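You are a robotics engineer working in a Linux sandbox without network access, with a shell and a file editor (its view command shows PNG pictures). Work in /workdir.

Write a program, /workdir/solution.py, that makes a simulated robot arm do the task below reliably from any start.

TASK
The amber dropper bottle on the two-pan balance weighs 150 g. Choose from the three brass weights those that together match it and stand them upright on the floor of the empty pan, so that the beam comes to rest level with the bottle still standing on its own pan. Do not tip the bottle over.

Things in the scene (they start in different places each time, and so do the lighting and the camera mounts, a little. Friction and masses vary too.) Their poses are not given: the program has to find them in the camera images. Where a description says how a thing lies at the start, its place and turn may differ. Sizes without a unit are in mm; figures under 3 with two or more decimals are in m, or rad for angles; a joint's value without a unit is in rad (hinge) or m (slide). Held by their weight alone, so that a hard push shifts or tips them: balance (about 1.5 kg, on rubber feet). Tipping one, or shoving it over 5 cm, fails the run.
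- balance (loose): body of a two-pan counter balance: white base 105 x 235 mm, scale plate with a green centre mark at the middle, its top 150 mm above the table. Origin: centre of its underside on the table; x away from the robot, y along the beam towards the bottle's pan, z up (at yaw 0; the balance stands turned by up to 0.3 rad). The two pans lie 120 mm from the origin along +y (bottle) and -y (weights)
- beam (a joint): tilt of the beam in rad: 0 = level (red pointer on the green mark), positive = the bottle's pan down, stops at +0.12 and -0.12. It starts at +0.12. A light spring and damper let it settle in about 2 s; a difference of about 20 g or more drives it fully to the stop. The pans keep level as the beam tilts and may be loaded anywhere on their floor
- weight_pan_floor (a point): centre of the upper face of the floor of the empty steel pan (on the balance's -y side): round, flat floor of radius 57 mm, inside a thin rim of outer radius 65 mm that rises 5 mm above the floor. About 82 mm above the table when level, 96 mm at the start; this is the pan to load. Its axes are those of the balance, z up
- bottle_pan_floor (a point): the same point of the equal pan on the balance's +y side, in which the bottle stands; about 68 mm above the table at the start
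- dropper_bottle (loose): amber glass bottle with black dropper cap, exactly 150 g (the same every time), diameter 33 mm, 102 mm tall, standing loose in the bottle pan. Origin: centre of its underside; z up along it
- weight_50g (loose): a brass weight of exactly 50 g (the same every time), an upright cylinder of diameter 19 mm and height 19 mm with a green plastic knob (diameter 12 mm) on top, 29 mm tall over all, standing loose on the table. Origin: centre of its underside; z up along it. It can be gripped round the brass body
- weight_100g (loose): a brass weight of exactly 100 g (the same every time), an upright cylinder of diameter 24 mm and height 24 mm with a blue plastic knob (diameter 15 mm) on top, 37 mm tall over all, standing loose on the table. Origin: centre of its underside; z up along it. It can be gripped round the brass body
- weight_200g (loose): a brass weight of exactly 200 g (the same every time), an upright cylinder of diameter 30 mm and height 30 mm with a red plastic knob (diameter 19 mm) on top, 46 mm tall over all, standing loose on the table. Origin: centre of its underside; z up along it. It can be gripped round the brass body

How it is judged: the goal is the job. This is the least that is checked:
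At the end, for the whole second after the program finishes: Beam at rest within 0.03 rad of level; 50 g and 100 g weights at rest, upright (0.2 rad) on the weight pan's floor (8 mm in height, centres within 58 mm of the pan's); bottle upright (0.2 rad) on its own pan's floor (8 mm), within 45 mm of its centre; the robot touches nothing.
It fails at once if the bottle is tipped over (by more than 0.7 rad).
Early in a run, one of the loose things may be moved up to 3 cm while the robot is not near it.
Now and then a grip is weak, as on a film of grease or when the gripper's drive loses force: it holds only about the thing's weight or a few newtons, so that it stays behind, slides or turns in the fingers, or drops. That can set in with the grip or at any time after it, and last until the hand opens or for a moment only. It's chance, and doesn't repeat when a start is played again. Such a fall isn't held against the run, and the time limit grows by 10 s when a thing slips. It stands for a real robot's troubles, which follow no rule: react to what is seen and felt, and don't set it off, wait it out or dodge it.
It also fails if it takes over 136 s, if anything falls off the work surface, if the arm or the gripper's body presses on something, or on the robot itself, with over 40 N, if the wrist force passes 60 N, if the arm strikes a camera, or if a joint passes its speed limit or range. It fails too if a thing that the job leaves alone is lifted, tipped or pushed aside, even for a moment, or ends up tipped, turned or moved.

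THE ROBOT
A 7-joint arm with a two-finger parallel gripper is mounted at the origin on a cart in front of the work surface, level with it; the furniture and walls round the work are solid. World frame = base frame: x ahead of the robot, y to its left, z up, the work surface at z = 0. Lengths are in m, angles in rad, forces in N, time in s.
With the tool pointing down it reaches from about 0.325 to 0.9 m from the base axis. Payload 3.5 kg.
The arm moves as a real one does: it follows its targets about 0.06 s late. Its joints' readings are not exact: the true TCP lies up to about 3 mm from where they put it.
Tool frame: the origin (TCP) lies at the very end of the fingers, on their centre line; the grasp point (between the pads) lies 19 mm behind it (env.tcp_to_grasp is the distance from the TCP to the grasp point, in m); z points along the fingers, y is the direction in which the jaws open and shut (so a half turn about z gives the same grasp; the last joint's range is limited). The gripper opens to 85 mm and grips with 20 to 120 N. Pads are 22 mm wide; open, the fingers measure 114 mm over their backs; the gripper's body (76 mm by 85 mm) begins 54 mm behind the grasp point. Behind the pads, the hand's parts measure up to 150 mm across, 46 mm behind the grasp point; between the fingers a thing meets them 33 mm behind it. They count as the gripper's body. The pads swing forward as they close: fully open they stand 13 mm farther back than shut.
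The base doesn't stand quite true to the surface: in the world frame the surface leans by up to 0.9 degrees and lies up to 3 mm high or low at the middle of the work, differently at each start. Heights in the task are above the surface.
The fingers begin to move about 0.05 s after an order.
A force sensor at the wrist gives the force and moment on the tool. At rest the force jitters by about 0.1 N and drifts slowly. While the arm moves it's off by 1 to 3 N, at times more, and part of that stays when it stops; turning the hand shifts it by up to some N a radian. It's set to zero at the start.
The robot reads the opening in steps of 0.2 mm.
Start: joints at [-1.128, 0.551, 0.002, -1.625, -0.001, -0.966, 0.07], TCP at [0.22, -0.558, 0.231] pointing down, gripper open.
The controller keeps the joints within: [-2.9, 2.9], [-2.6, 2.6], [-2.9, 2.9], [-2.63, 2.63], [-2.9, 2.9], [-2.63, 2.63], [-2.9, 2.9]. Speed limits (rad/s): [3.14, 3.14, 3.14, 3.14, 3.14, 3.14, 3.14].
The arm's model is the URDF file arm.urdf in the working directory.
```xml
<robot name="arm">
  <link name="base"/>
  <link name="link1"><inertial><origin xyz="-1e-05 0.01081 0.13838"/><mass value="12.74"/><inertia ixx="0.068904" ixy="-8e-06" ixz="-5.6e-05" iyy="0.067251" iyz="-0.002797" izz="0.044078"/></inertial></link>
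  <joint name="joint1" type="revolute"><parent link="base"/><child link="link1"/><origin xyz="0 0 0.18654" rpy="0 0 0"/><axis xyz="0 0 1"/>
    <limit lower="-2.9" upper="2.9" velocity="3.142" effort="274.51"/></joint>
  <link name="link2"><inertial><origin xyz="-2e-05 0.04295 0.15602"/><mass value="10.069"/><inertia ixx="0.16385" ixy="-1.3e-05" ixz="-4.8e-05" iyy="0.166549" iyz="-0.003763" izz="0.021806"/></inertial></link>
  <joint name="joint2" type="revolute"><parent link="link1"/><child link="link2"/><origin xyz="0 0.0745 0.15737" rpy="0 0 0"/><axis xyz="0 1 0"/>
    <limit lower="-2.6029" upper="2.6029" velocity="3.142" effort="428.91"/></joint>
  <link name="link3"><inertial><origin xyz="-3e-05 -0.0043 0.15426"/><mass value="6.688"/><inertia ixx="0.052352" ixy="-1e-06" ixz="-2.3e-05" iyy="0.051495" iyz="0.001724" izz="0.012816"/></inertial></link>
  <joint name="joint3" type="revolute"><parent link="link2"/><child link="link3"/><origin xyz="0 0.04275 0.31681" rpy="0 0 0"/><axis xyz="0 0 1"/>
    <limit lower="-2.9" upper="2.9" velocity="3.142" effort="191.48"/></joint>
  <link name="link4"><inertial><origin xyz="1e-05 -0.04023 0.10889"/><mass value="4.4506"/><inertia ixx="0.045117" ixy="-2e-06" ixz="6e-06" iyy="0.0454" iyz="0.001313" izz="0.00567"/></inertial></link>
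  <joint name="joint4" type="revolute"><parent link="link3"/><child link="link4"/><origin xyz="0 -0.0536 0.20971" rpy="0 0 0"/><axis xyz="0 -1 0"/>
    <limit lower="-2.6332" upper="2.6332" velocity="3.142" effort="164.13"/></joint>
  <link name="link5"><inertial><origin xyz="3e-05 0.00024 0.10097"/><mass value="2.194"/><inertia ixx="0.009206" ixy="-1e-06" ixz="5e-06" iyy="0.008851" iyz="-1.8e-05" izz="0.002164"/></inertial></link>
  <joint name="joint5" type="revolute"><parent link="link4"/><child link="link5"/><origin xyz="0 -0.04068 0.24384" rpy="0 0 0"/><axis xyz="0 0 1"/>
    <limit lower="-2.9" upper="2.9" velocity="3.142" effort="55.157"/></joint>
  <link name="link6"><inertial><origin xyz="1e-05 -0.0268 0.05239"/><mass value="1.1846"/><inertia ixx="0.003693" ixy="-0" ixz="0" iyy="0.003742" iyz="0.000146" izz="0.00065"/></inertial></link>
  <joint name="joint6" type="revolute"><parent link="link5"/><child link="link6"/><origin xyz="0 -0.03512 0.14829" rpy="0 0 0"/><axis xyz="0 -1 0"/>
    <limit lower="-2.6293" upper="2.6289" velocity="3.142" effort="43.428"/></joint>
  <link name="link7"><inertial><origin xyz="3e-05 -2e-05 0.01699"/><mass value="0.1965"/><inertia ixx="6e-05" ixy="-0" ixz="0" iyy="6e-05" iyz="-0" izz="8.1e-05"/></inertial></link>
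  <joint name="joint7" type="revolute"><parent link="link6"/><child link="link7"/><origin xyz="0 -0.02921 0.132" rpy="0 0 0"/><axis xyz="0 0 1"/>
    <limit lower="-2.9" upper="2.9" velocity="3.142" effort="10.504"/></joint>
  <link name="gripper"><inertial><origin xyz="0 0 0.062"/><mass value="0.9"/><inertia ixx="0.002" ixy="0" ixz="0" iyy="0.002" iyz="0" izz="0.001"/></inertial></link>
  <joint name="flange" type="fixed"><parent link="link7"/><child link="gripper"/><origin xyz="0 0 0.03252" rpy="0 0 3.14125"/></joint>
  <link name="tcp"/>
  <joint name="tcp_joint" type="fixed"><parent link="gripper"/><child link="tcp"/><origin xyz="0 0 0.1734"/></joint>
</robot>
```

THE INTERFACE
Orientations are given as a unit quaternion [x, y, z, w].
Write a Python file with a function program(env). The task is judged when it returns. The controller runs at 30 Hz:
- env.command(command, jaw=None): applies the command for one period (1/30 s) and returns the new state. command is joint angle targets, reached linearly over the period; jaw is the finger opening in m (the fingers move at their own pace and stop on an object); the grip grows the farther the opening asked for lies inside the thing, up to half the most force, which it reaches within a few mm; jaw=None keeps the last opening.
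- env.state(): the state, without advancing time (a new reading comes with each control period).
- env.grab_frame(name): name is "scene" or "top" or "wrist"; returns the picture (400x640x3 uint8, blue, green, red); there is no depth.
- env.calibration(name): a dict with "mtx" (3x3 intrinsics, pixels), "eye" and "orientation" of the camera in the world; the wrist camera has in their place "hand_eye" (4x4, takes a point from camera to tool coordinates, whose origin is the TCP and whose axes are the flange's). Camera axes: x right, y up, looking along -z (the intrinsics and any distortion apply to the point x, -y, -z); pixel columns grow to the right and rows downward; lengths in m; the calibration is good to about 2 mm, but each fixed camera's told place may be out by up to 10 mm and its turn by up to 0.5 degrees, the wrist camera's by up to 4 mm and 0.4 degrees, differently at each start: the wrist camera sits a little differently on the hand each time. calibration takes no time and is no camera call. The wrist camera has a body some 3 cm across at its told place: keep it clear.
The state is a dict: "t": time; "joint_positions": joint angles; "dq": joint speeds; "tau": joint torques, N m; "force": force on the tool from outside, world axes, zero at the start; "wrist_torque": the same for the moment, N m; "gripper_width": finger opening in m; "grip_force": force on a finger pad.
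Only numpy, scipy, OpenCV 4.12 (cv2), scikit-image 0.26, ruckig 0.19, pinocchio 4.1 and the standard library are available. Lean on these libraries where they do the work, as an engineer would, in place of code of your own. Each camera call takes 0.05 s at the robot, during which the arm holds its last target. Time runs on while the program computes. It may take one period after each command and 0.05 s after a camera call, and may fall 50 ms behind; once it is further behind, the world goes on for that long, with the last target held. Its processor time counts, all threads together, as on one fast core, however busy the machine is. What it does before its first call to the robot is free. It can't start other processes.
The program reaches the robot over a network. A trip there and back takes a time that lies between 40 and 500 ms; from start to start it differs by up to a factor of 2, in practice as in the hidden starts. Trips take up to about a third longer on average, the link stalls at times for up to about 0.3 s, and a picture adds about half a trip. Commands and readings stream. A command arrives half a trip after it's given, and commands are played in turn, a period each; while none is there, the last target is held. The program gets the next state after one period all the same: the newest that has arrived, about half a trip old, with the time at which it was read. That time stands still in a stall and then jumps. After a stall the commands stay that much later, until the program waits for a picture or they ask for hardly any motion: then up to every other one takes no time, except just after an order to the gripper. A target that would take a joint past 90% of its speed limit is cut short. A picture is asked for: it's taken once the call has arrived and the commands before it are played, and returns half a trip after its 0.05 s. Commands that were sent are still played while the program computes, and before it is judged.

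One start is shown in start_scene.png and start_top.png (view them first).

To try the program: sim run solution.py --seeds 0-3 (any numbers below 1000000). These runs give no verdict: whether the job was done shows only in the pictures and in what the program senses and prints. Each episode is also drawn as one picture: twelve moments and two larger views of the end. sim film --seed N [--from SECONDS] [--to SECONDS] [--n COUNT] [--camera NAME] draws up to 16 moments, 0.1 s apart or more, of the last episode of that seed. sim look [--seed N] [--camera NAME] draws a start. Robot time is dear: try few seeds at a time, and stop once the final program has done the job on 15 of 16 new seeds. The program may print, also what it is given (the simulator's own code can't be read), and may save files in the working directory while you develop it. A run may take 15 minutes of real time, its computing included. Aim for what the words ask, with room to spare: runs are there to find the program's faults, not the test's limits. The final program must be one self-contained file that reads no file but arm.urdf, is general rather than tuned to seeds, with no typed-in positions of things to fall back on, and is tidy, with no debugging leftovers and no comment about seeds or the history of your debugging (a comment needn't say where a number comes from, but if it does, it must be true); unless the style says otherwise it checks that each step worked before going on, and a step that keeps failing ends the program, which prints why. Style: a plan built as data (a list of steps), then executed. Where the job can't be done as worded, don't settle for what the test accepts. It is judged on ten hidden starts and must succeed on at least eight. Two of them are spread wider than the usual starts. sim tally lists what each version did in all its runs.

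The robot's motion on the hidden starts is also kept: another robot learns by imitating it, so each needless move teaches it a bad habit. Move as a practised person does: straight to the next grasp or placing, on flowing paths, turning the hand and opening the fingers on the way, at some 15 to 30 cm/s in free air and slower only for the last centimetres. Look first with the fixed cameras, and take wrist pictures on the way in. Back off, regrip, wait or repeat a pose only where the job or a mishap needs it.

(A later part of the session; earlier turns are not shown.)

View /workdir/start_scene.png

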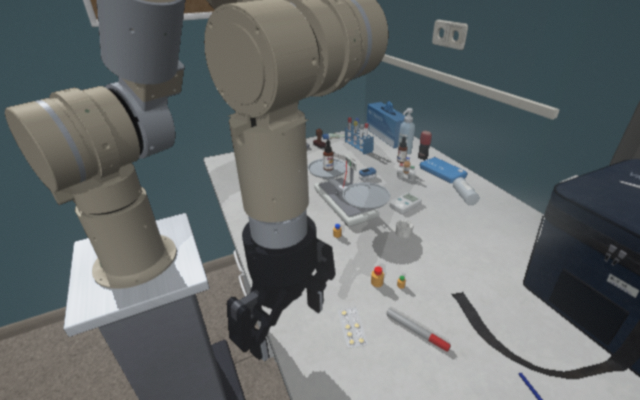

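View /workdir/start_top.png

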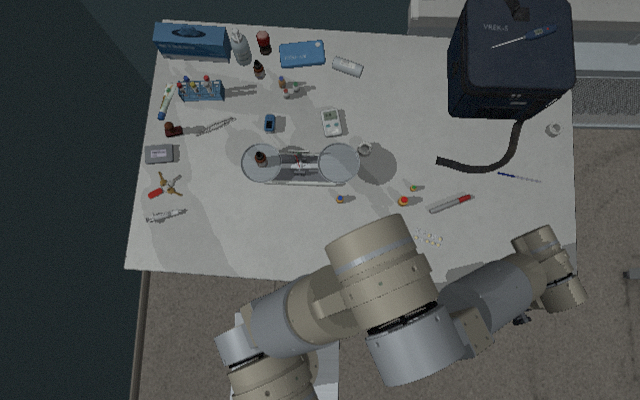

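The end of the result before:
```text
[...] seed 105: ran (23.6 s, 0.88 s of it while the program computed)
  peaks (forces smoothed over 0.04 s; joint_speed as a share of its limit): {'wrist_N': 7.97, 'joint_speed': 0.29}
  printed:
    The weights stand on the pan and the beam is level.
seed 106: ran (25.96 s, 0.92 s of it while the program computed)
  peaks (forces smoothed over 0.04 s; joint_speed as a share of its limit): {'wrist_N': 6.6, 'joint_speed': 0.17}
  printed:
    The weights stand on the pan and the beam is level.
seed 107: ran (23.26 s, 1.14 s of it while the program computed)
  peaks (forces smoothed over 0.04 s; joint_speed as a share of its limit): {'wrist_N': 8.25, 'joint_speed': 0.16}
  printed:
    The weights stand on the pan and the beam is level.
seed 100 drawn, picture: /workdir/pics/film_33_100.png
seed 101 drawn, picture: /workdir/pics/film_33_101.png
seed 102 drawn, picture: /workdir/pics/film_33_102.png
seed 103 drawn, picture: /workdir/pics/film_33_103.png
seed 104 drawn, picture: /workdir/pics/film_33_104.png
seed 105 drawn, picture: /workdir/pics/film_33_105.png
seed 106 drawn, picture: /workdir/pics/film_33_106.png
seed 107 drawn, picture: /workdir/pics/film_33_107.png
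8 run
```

```bash
cd /workdir; sim run solution.py --seeds 108-115 | grep -v drawn; python3 -c "
import cv2,glob,numpy as np
for n,r in (('m',range(100,108)),('z',range(108,116))):
    I=[cv2.resize(cv2.imread(glob.glob(f'pics/film_*_{s}.png')[-1])[675:],None,fx=.8,fy=.8,interpolation=3) for s in r]
    cv2.imwrite(n+'.png',np.vstack([np.hstack(I[i:i+2]) for i in range(0,8,2)]))"
```

View /workdir/m.png

View /workdir/z.png

```text
seed 108: ran (23.78 s, 0.92 s of it while the program computed)
  peaks (forces smoothed over 0.04 s; joint_speed as a share of its limit): {'wrist_N': 9.02, 'joint_speed': 0.16}
  printed:
    The weights stand on the pan and the beam is level.
seed 109: ran (26.14 s, 0.84 s of it while the program computed)
  peaks (forces smoothed over 0.04 s; joint_speed as a share of its limit): {'wrist_N': 9.07, 'joint_speed': 0.21}
  printed:
    The weights stand on the pan and the beam is level.
seed 110: ran (25.87 s, 0.84 s of it while the program computed)
  peaks (forces smoothed over 0.04 s; joint_speed as a share of its limit): {'wrist_N': 6.57, 'joint_speed': 0.17}
  printed:
    The weights stand on the pan and the beam is level.
seed 111: ran (25.97 s, 0.96 s of it while the program computed)
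  peaks (forces smoothed over 0.04 s; joint_speed as a share of its limit): {'wrist_N': 8.0, 'joint_speed': 0.2}
  printed:
    The weights stand on the pan and the beam is level.
seed 112: ran (29.49 s, 0.9 s of it while the program computed)
  peaks (forces smoothed over 0.04 s; joint_speed as a share of its limit): {'wrist_N': 7.45, 'joint_speed': 0.17}
  printed:
    carry: the grip went weak at lift-off
    the 100 g weight slipped out of the fingers
    The weights stand on the pan and the beam is level.
seed 113: ran (24.85 s, 1.05 s of it while the program computed)
  peaks (forces smoothed over 0.04 s; joint_speed as a share of its limit): {'wrist_N': 6.61, 'joint_speed': 0.19}
  printed:
    The weights stand on the pan and the beam is level.
seed 114: ran (26.19 s, 0.97 s of it while the program computed)
  peaks (forces smoothed over 0.04 s; joint_speed as a share of its limit): {'wrist_N': 10.6, 'joint_speed': 0.19}
  printed:
    The weights stand on the pan and the beam is level.
seed 115: ran (23.42 s, 1.08 s of it while the program computed)
  peaks (forces smoothed over 0.04 s; joint_speed as a share of its limit): {'wrist_N': 6.06, 'joint_speed': 0.16}
  printed:
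    The weights stand on the pan and the beam is level.
8 run
```

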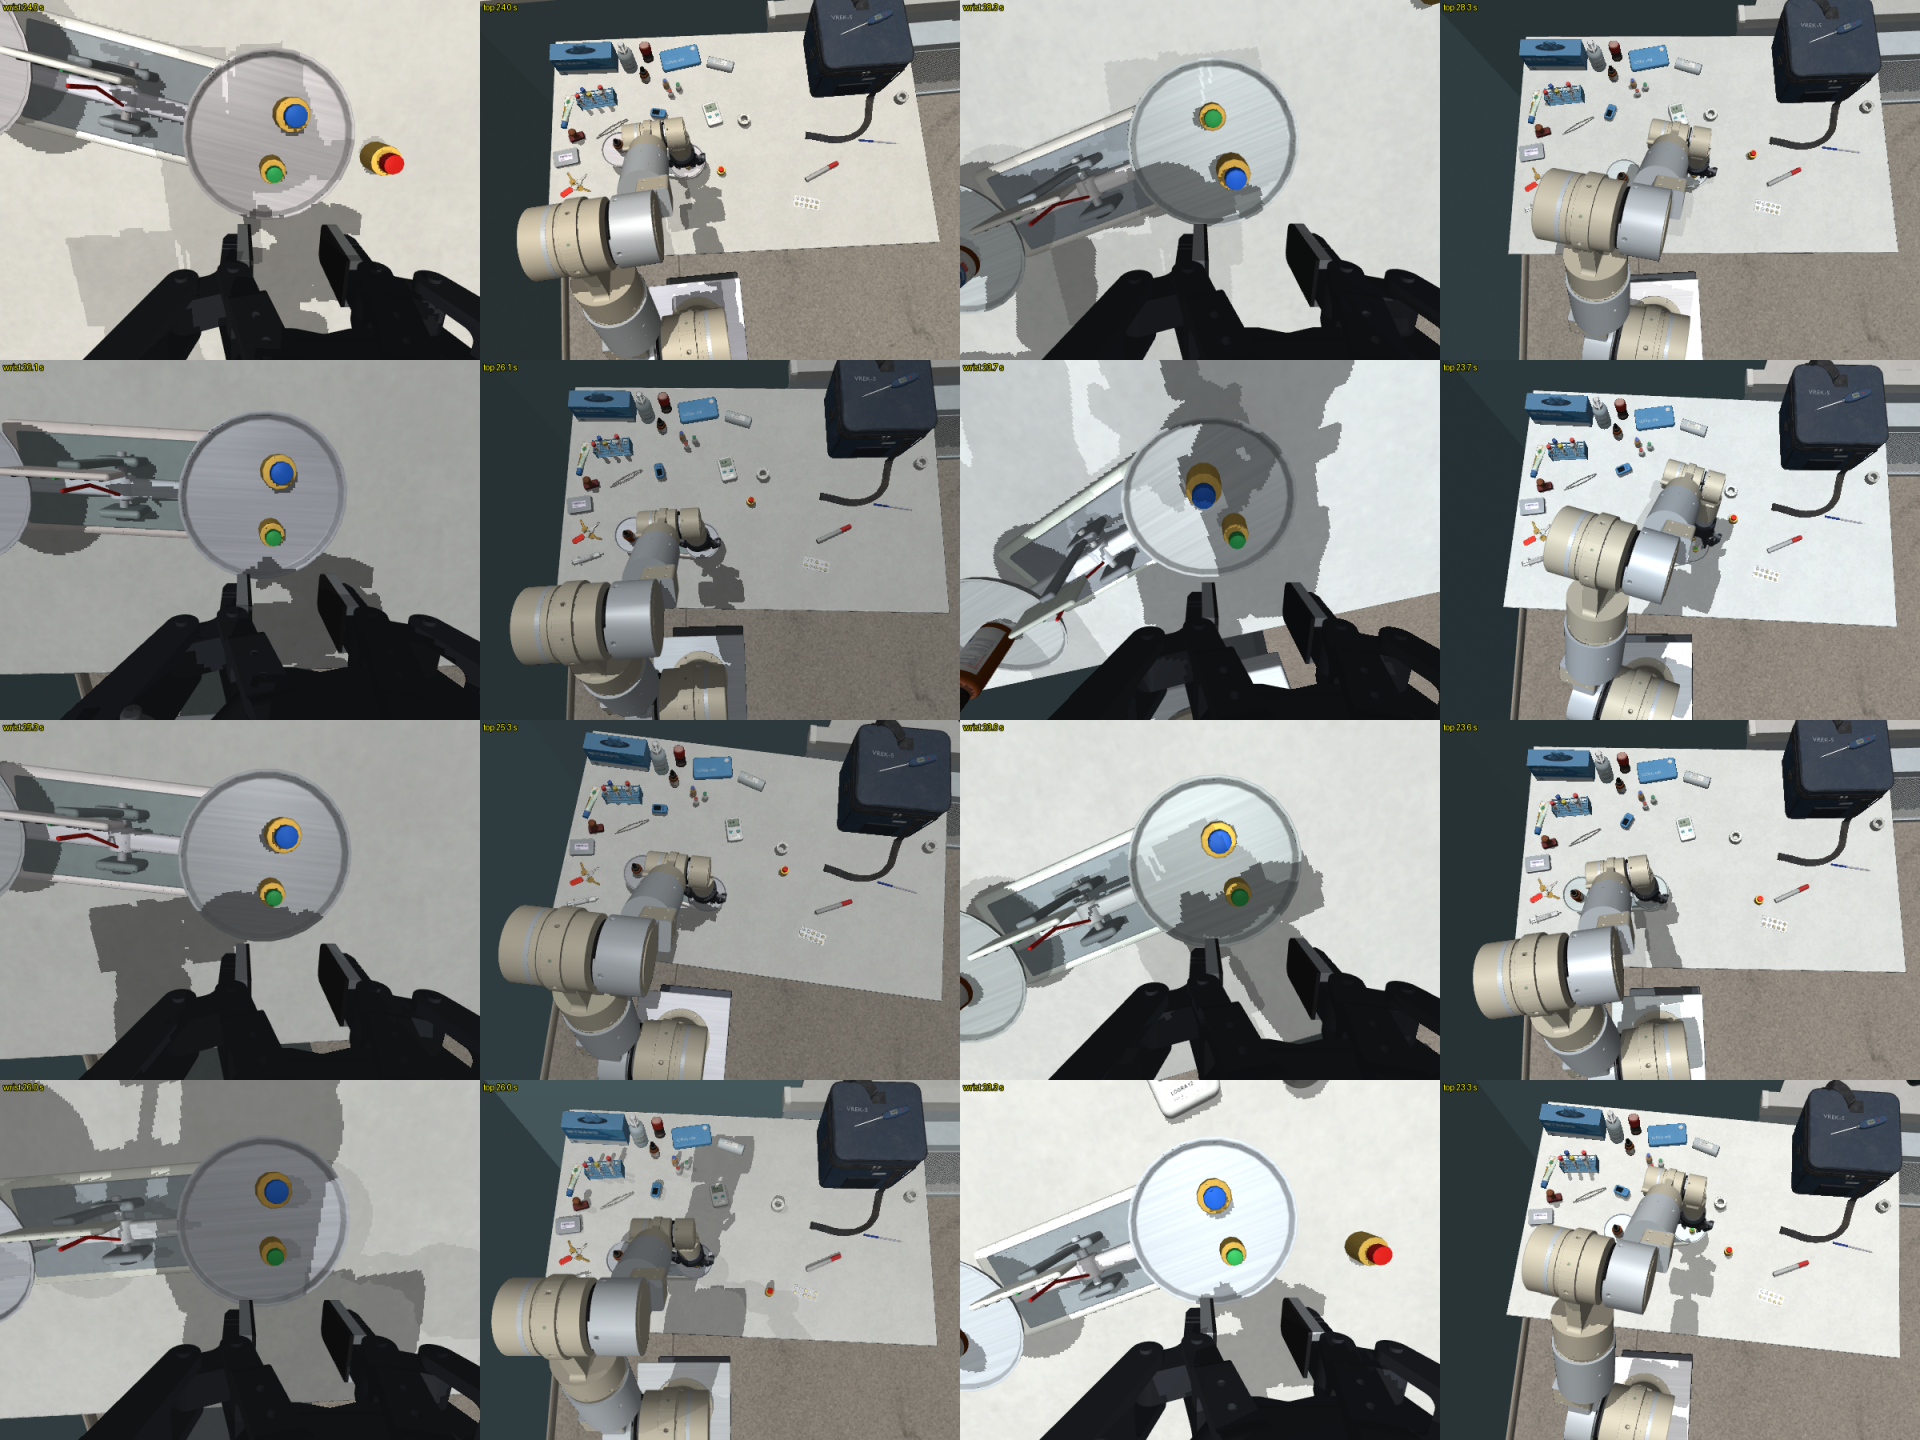

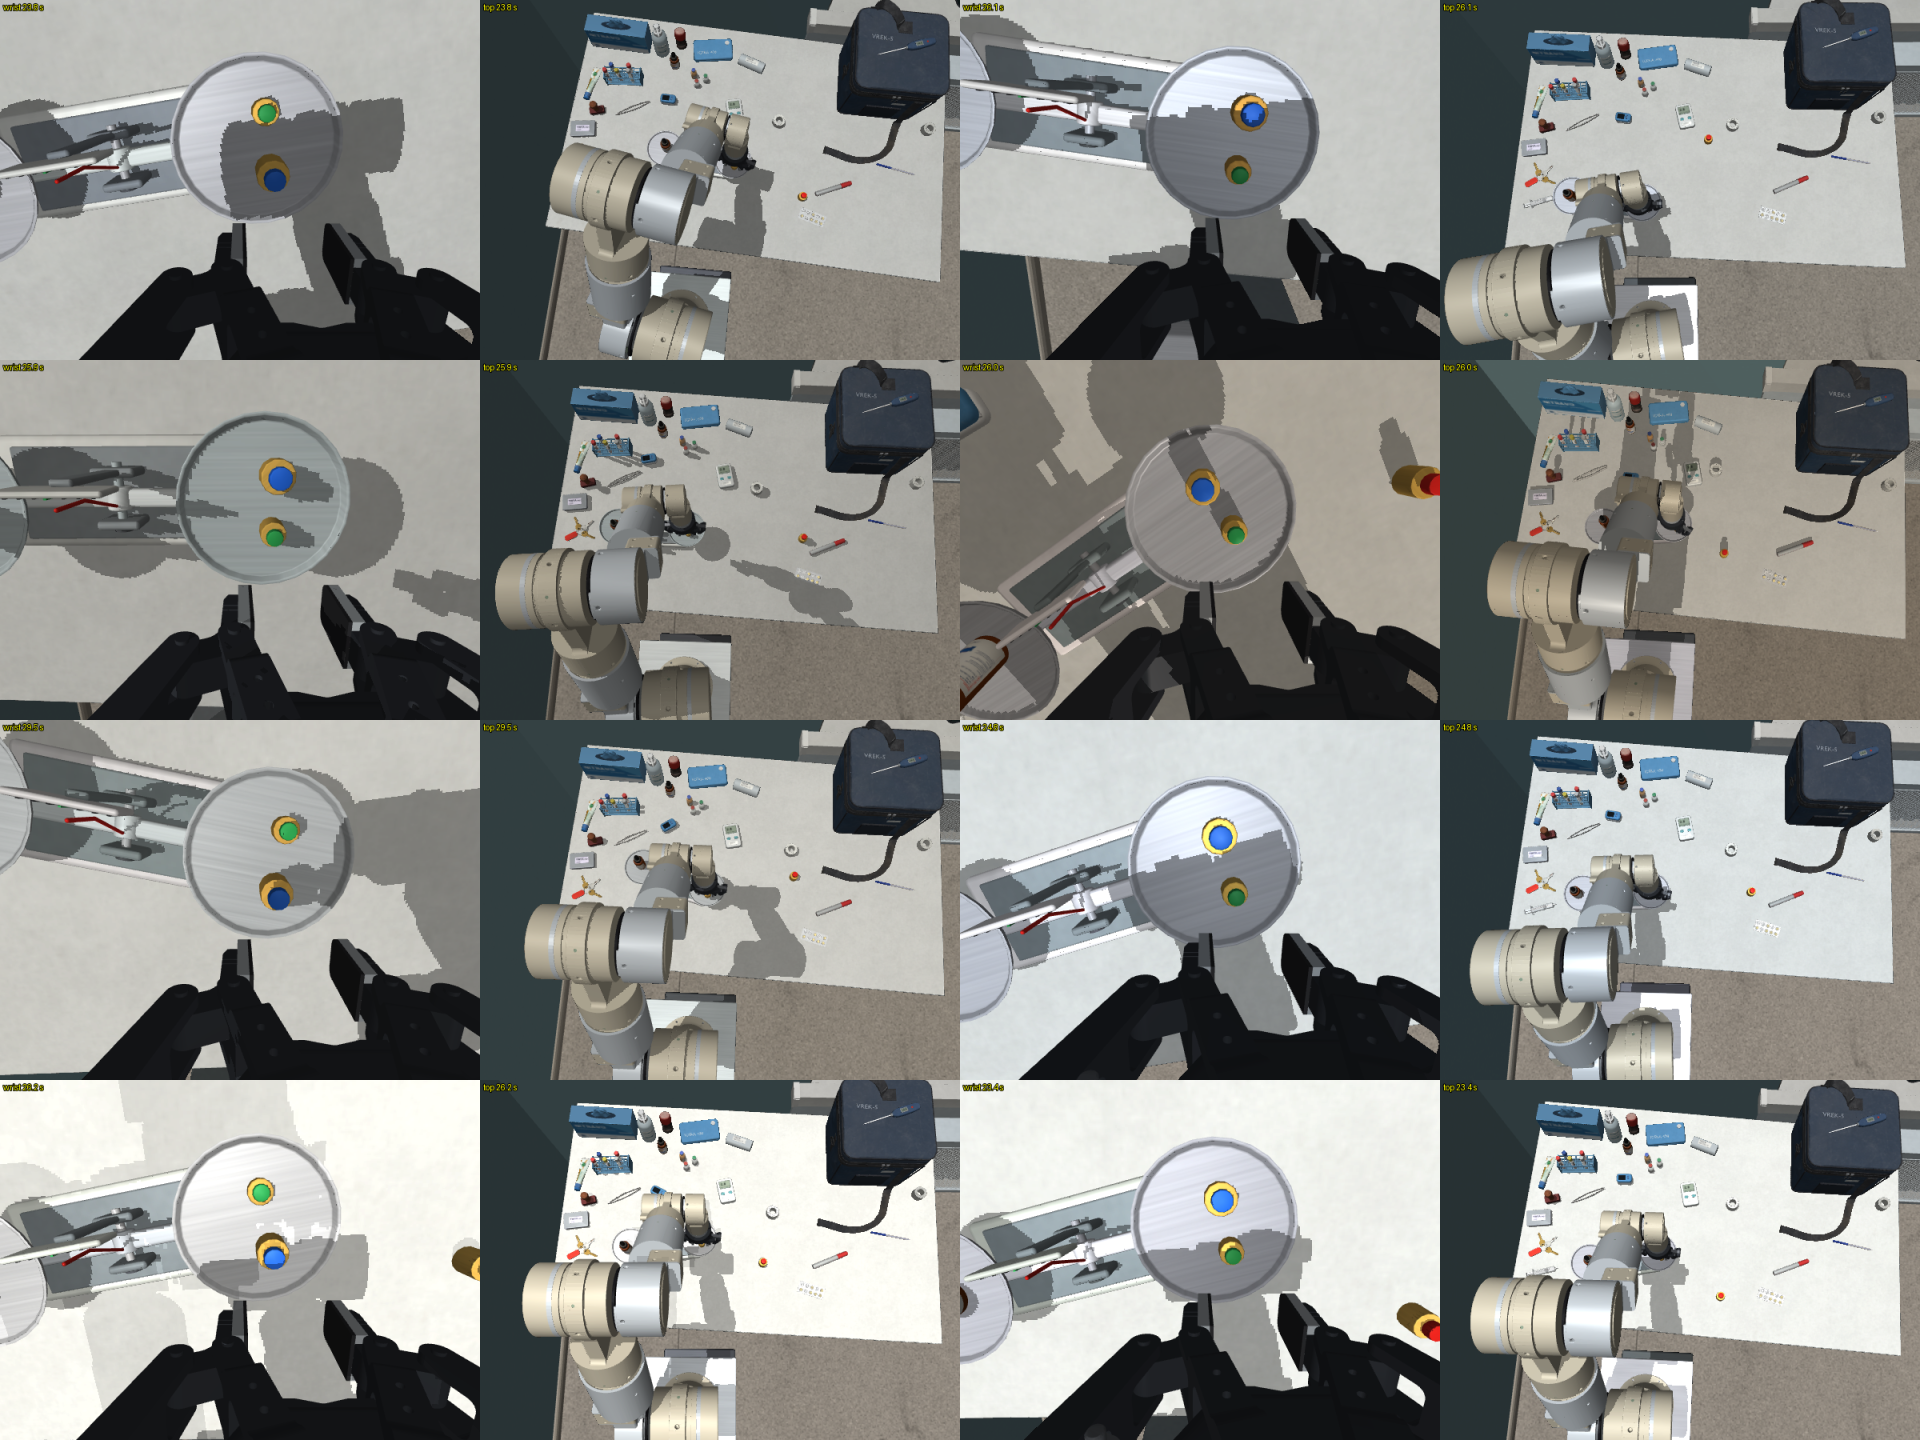

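```bash
cd /workdir; python3 -c "
import cv2,glob,numpy as np
I=[cv2.resize(cv2.imread(glob.glob(f'pics/film_*_{s}.png')[-1])[505:605,1000:1110],None,fx=4,fy=4,interpolation=2) for s in range(100,116)]
cv2.imwrite('m.png',np.vstack([np.hstack(I[i:i+4]) for i in range(0,16,4)]))"; sim tally | tail -25; mkdir -p dev; mv core.py probe.py t*.py ed.py off.py mont.py dev*.py drop.py looks data z.png dev/; grep -nE 'seed|pickle|open\(|print' solution.py; wc -l solution.py
```

View /workdir/m.png

```text
version 1, probe.py: 2 runs, on seeds 0-1; peak wrist force 0 N, highest fall 0 mm, largest shift of a thing to be left alone 0 mm
version 2, probe.py: 3 runs, on seeds 0,20,23; peak wrist force 3 N, highest fall 0 mm, largest shift of a thing to be left alone 0 mm
version 3, dev.py: 2 runs, on seeds 0-1; peak wrist force 7 N, highest fall 0 mm, largest shift of a thing to be left alone 0 mm
version 4, dev.py: 4 runs, on seeds 0-3; peak wrist force 10 N, highest fall 1 mm, largest shift of a thing to be left alone 0 mm
version 5, dev.py: 4 runs, on seeds 0,20,29,38; peak wrist force 7 N, highest fall 0 mm, largest shift of a thing to be left alone 0 mm
version 6, dev.py: 2 runs, on seeds 0,7; peak wrist force 9 N, highest fall 0 mm, largest shift of a thing to be left alone 0 mm
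version 7, dev.py: 1 runs, on seeds 0; peak wrist force 9 N, highest fall 0 mm, largest shift of a thing to be left alone 0 mm
version 8, dev.py: 1 runs, on seeds 0; peak wrist force 9 N, highest fall 0 mm, largest shift of a thing to be left alone 0 mm
version 9, devdrop.py: 3 runs, on seeds 8-9,12; peak wrist force 9 N, highest fall 78 mm, largest shift of a thing to be left alone 2 mm
version 10, devdrop.py: 3 runs, on seeds 8-9,13; peak wrist force 9 N, highest fall 78 mm, largest shift of a thing to be left alone 2 mm
version 11, solution.py as it stands: 16 runs, on seeds 100-115; peak wrist force 11 N, highest fall 1 mm, largest shift of a thing to be left alone 0 mm
674:            print(problem)
1010:            print(f"{action.__name__}: {failure}")
1013:                print(f"Giving up: {action.__name__} keeps failing.")
1019:                print("The weights stand on the pan and the beam is level.")
1020 solution.py
```

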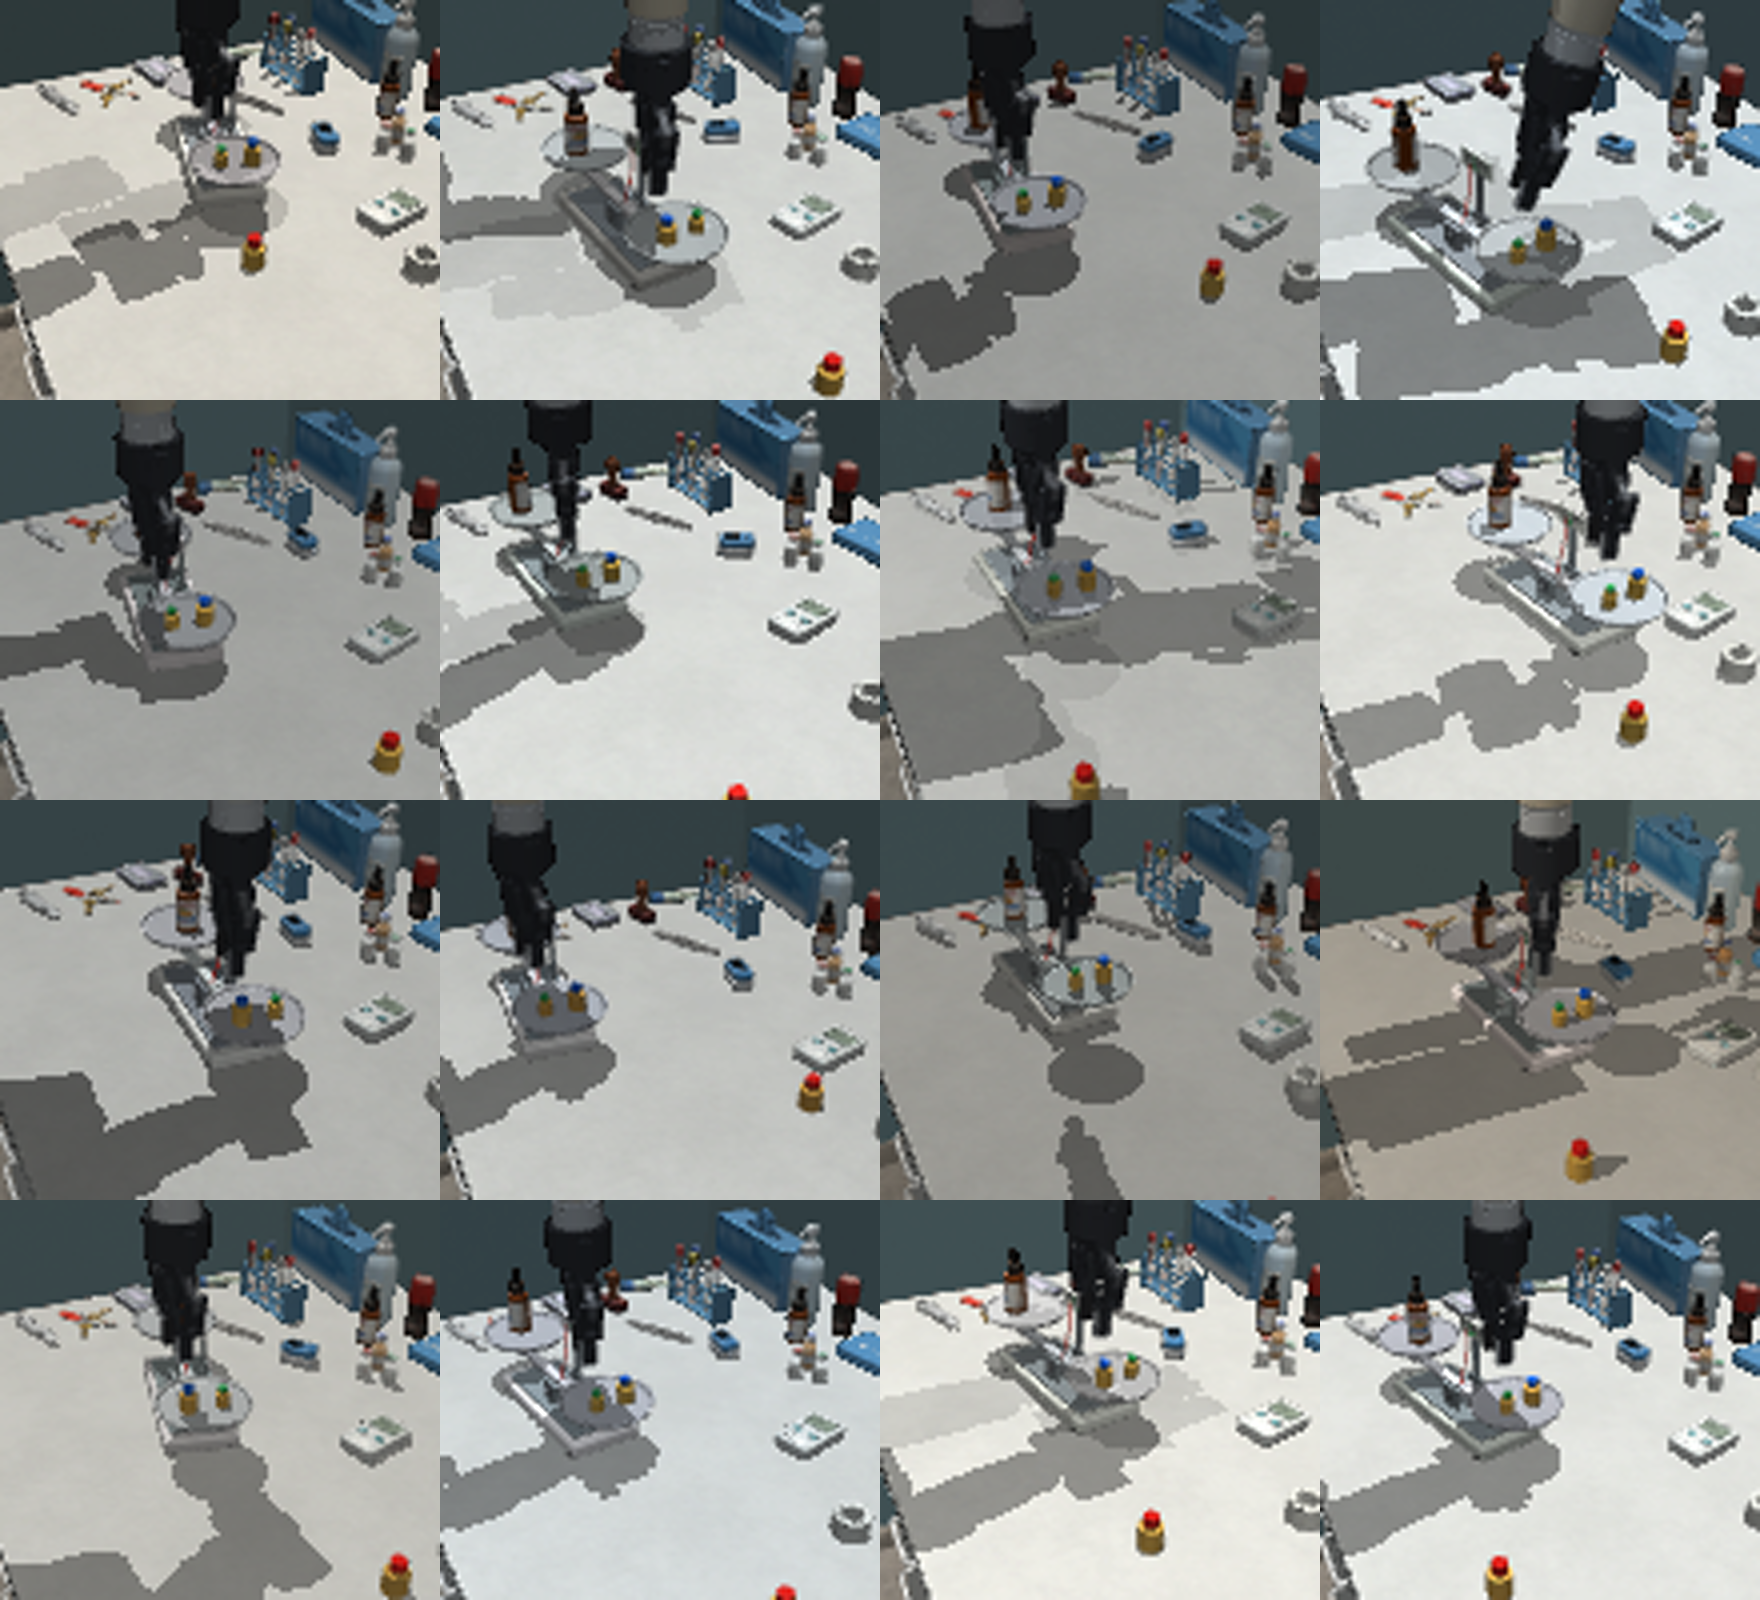

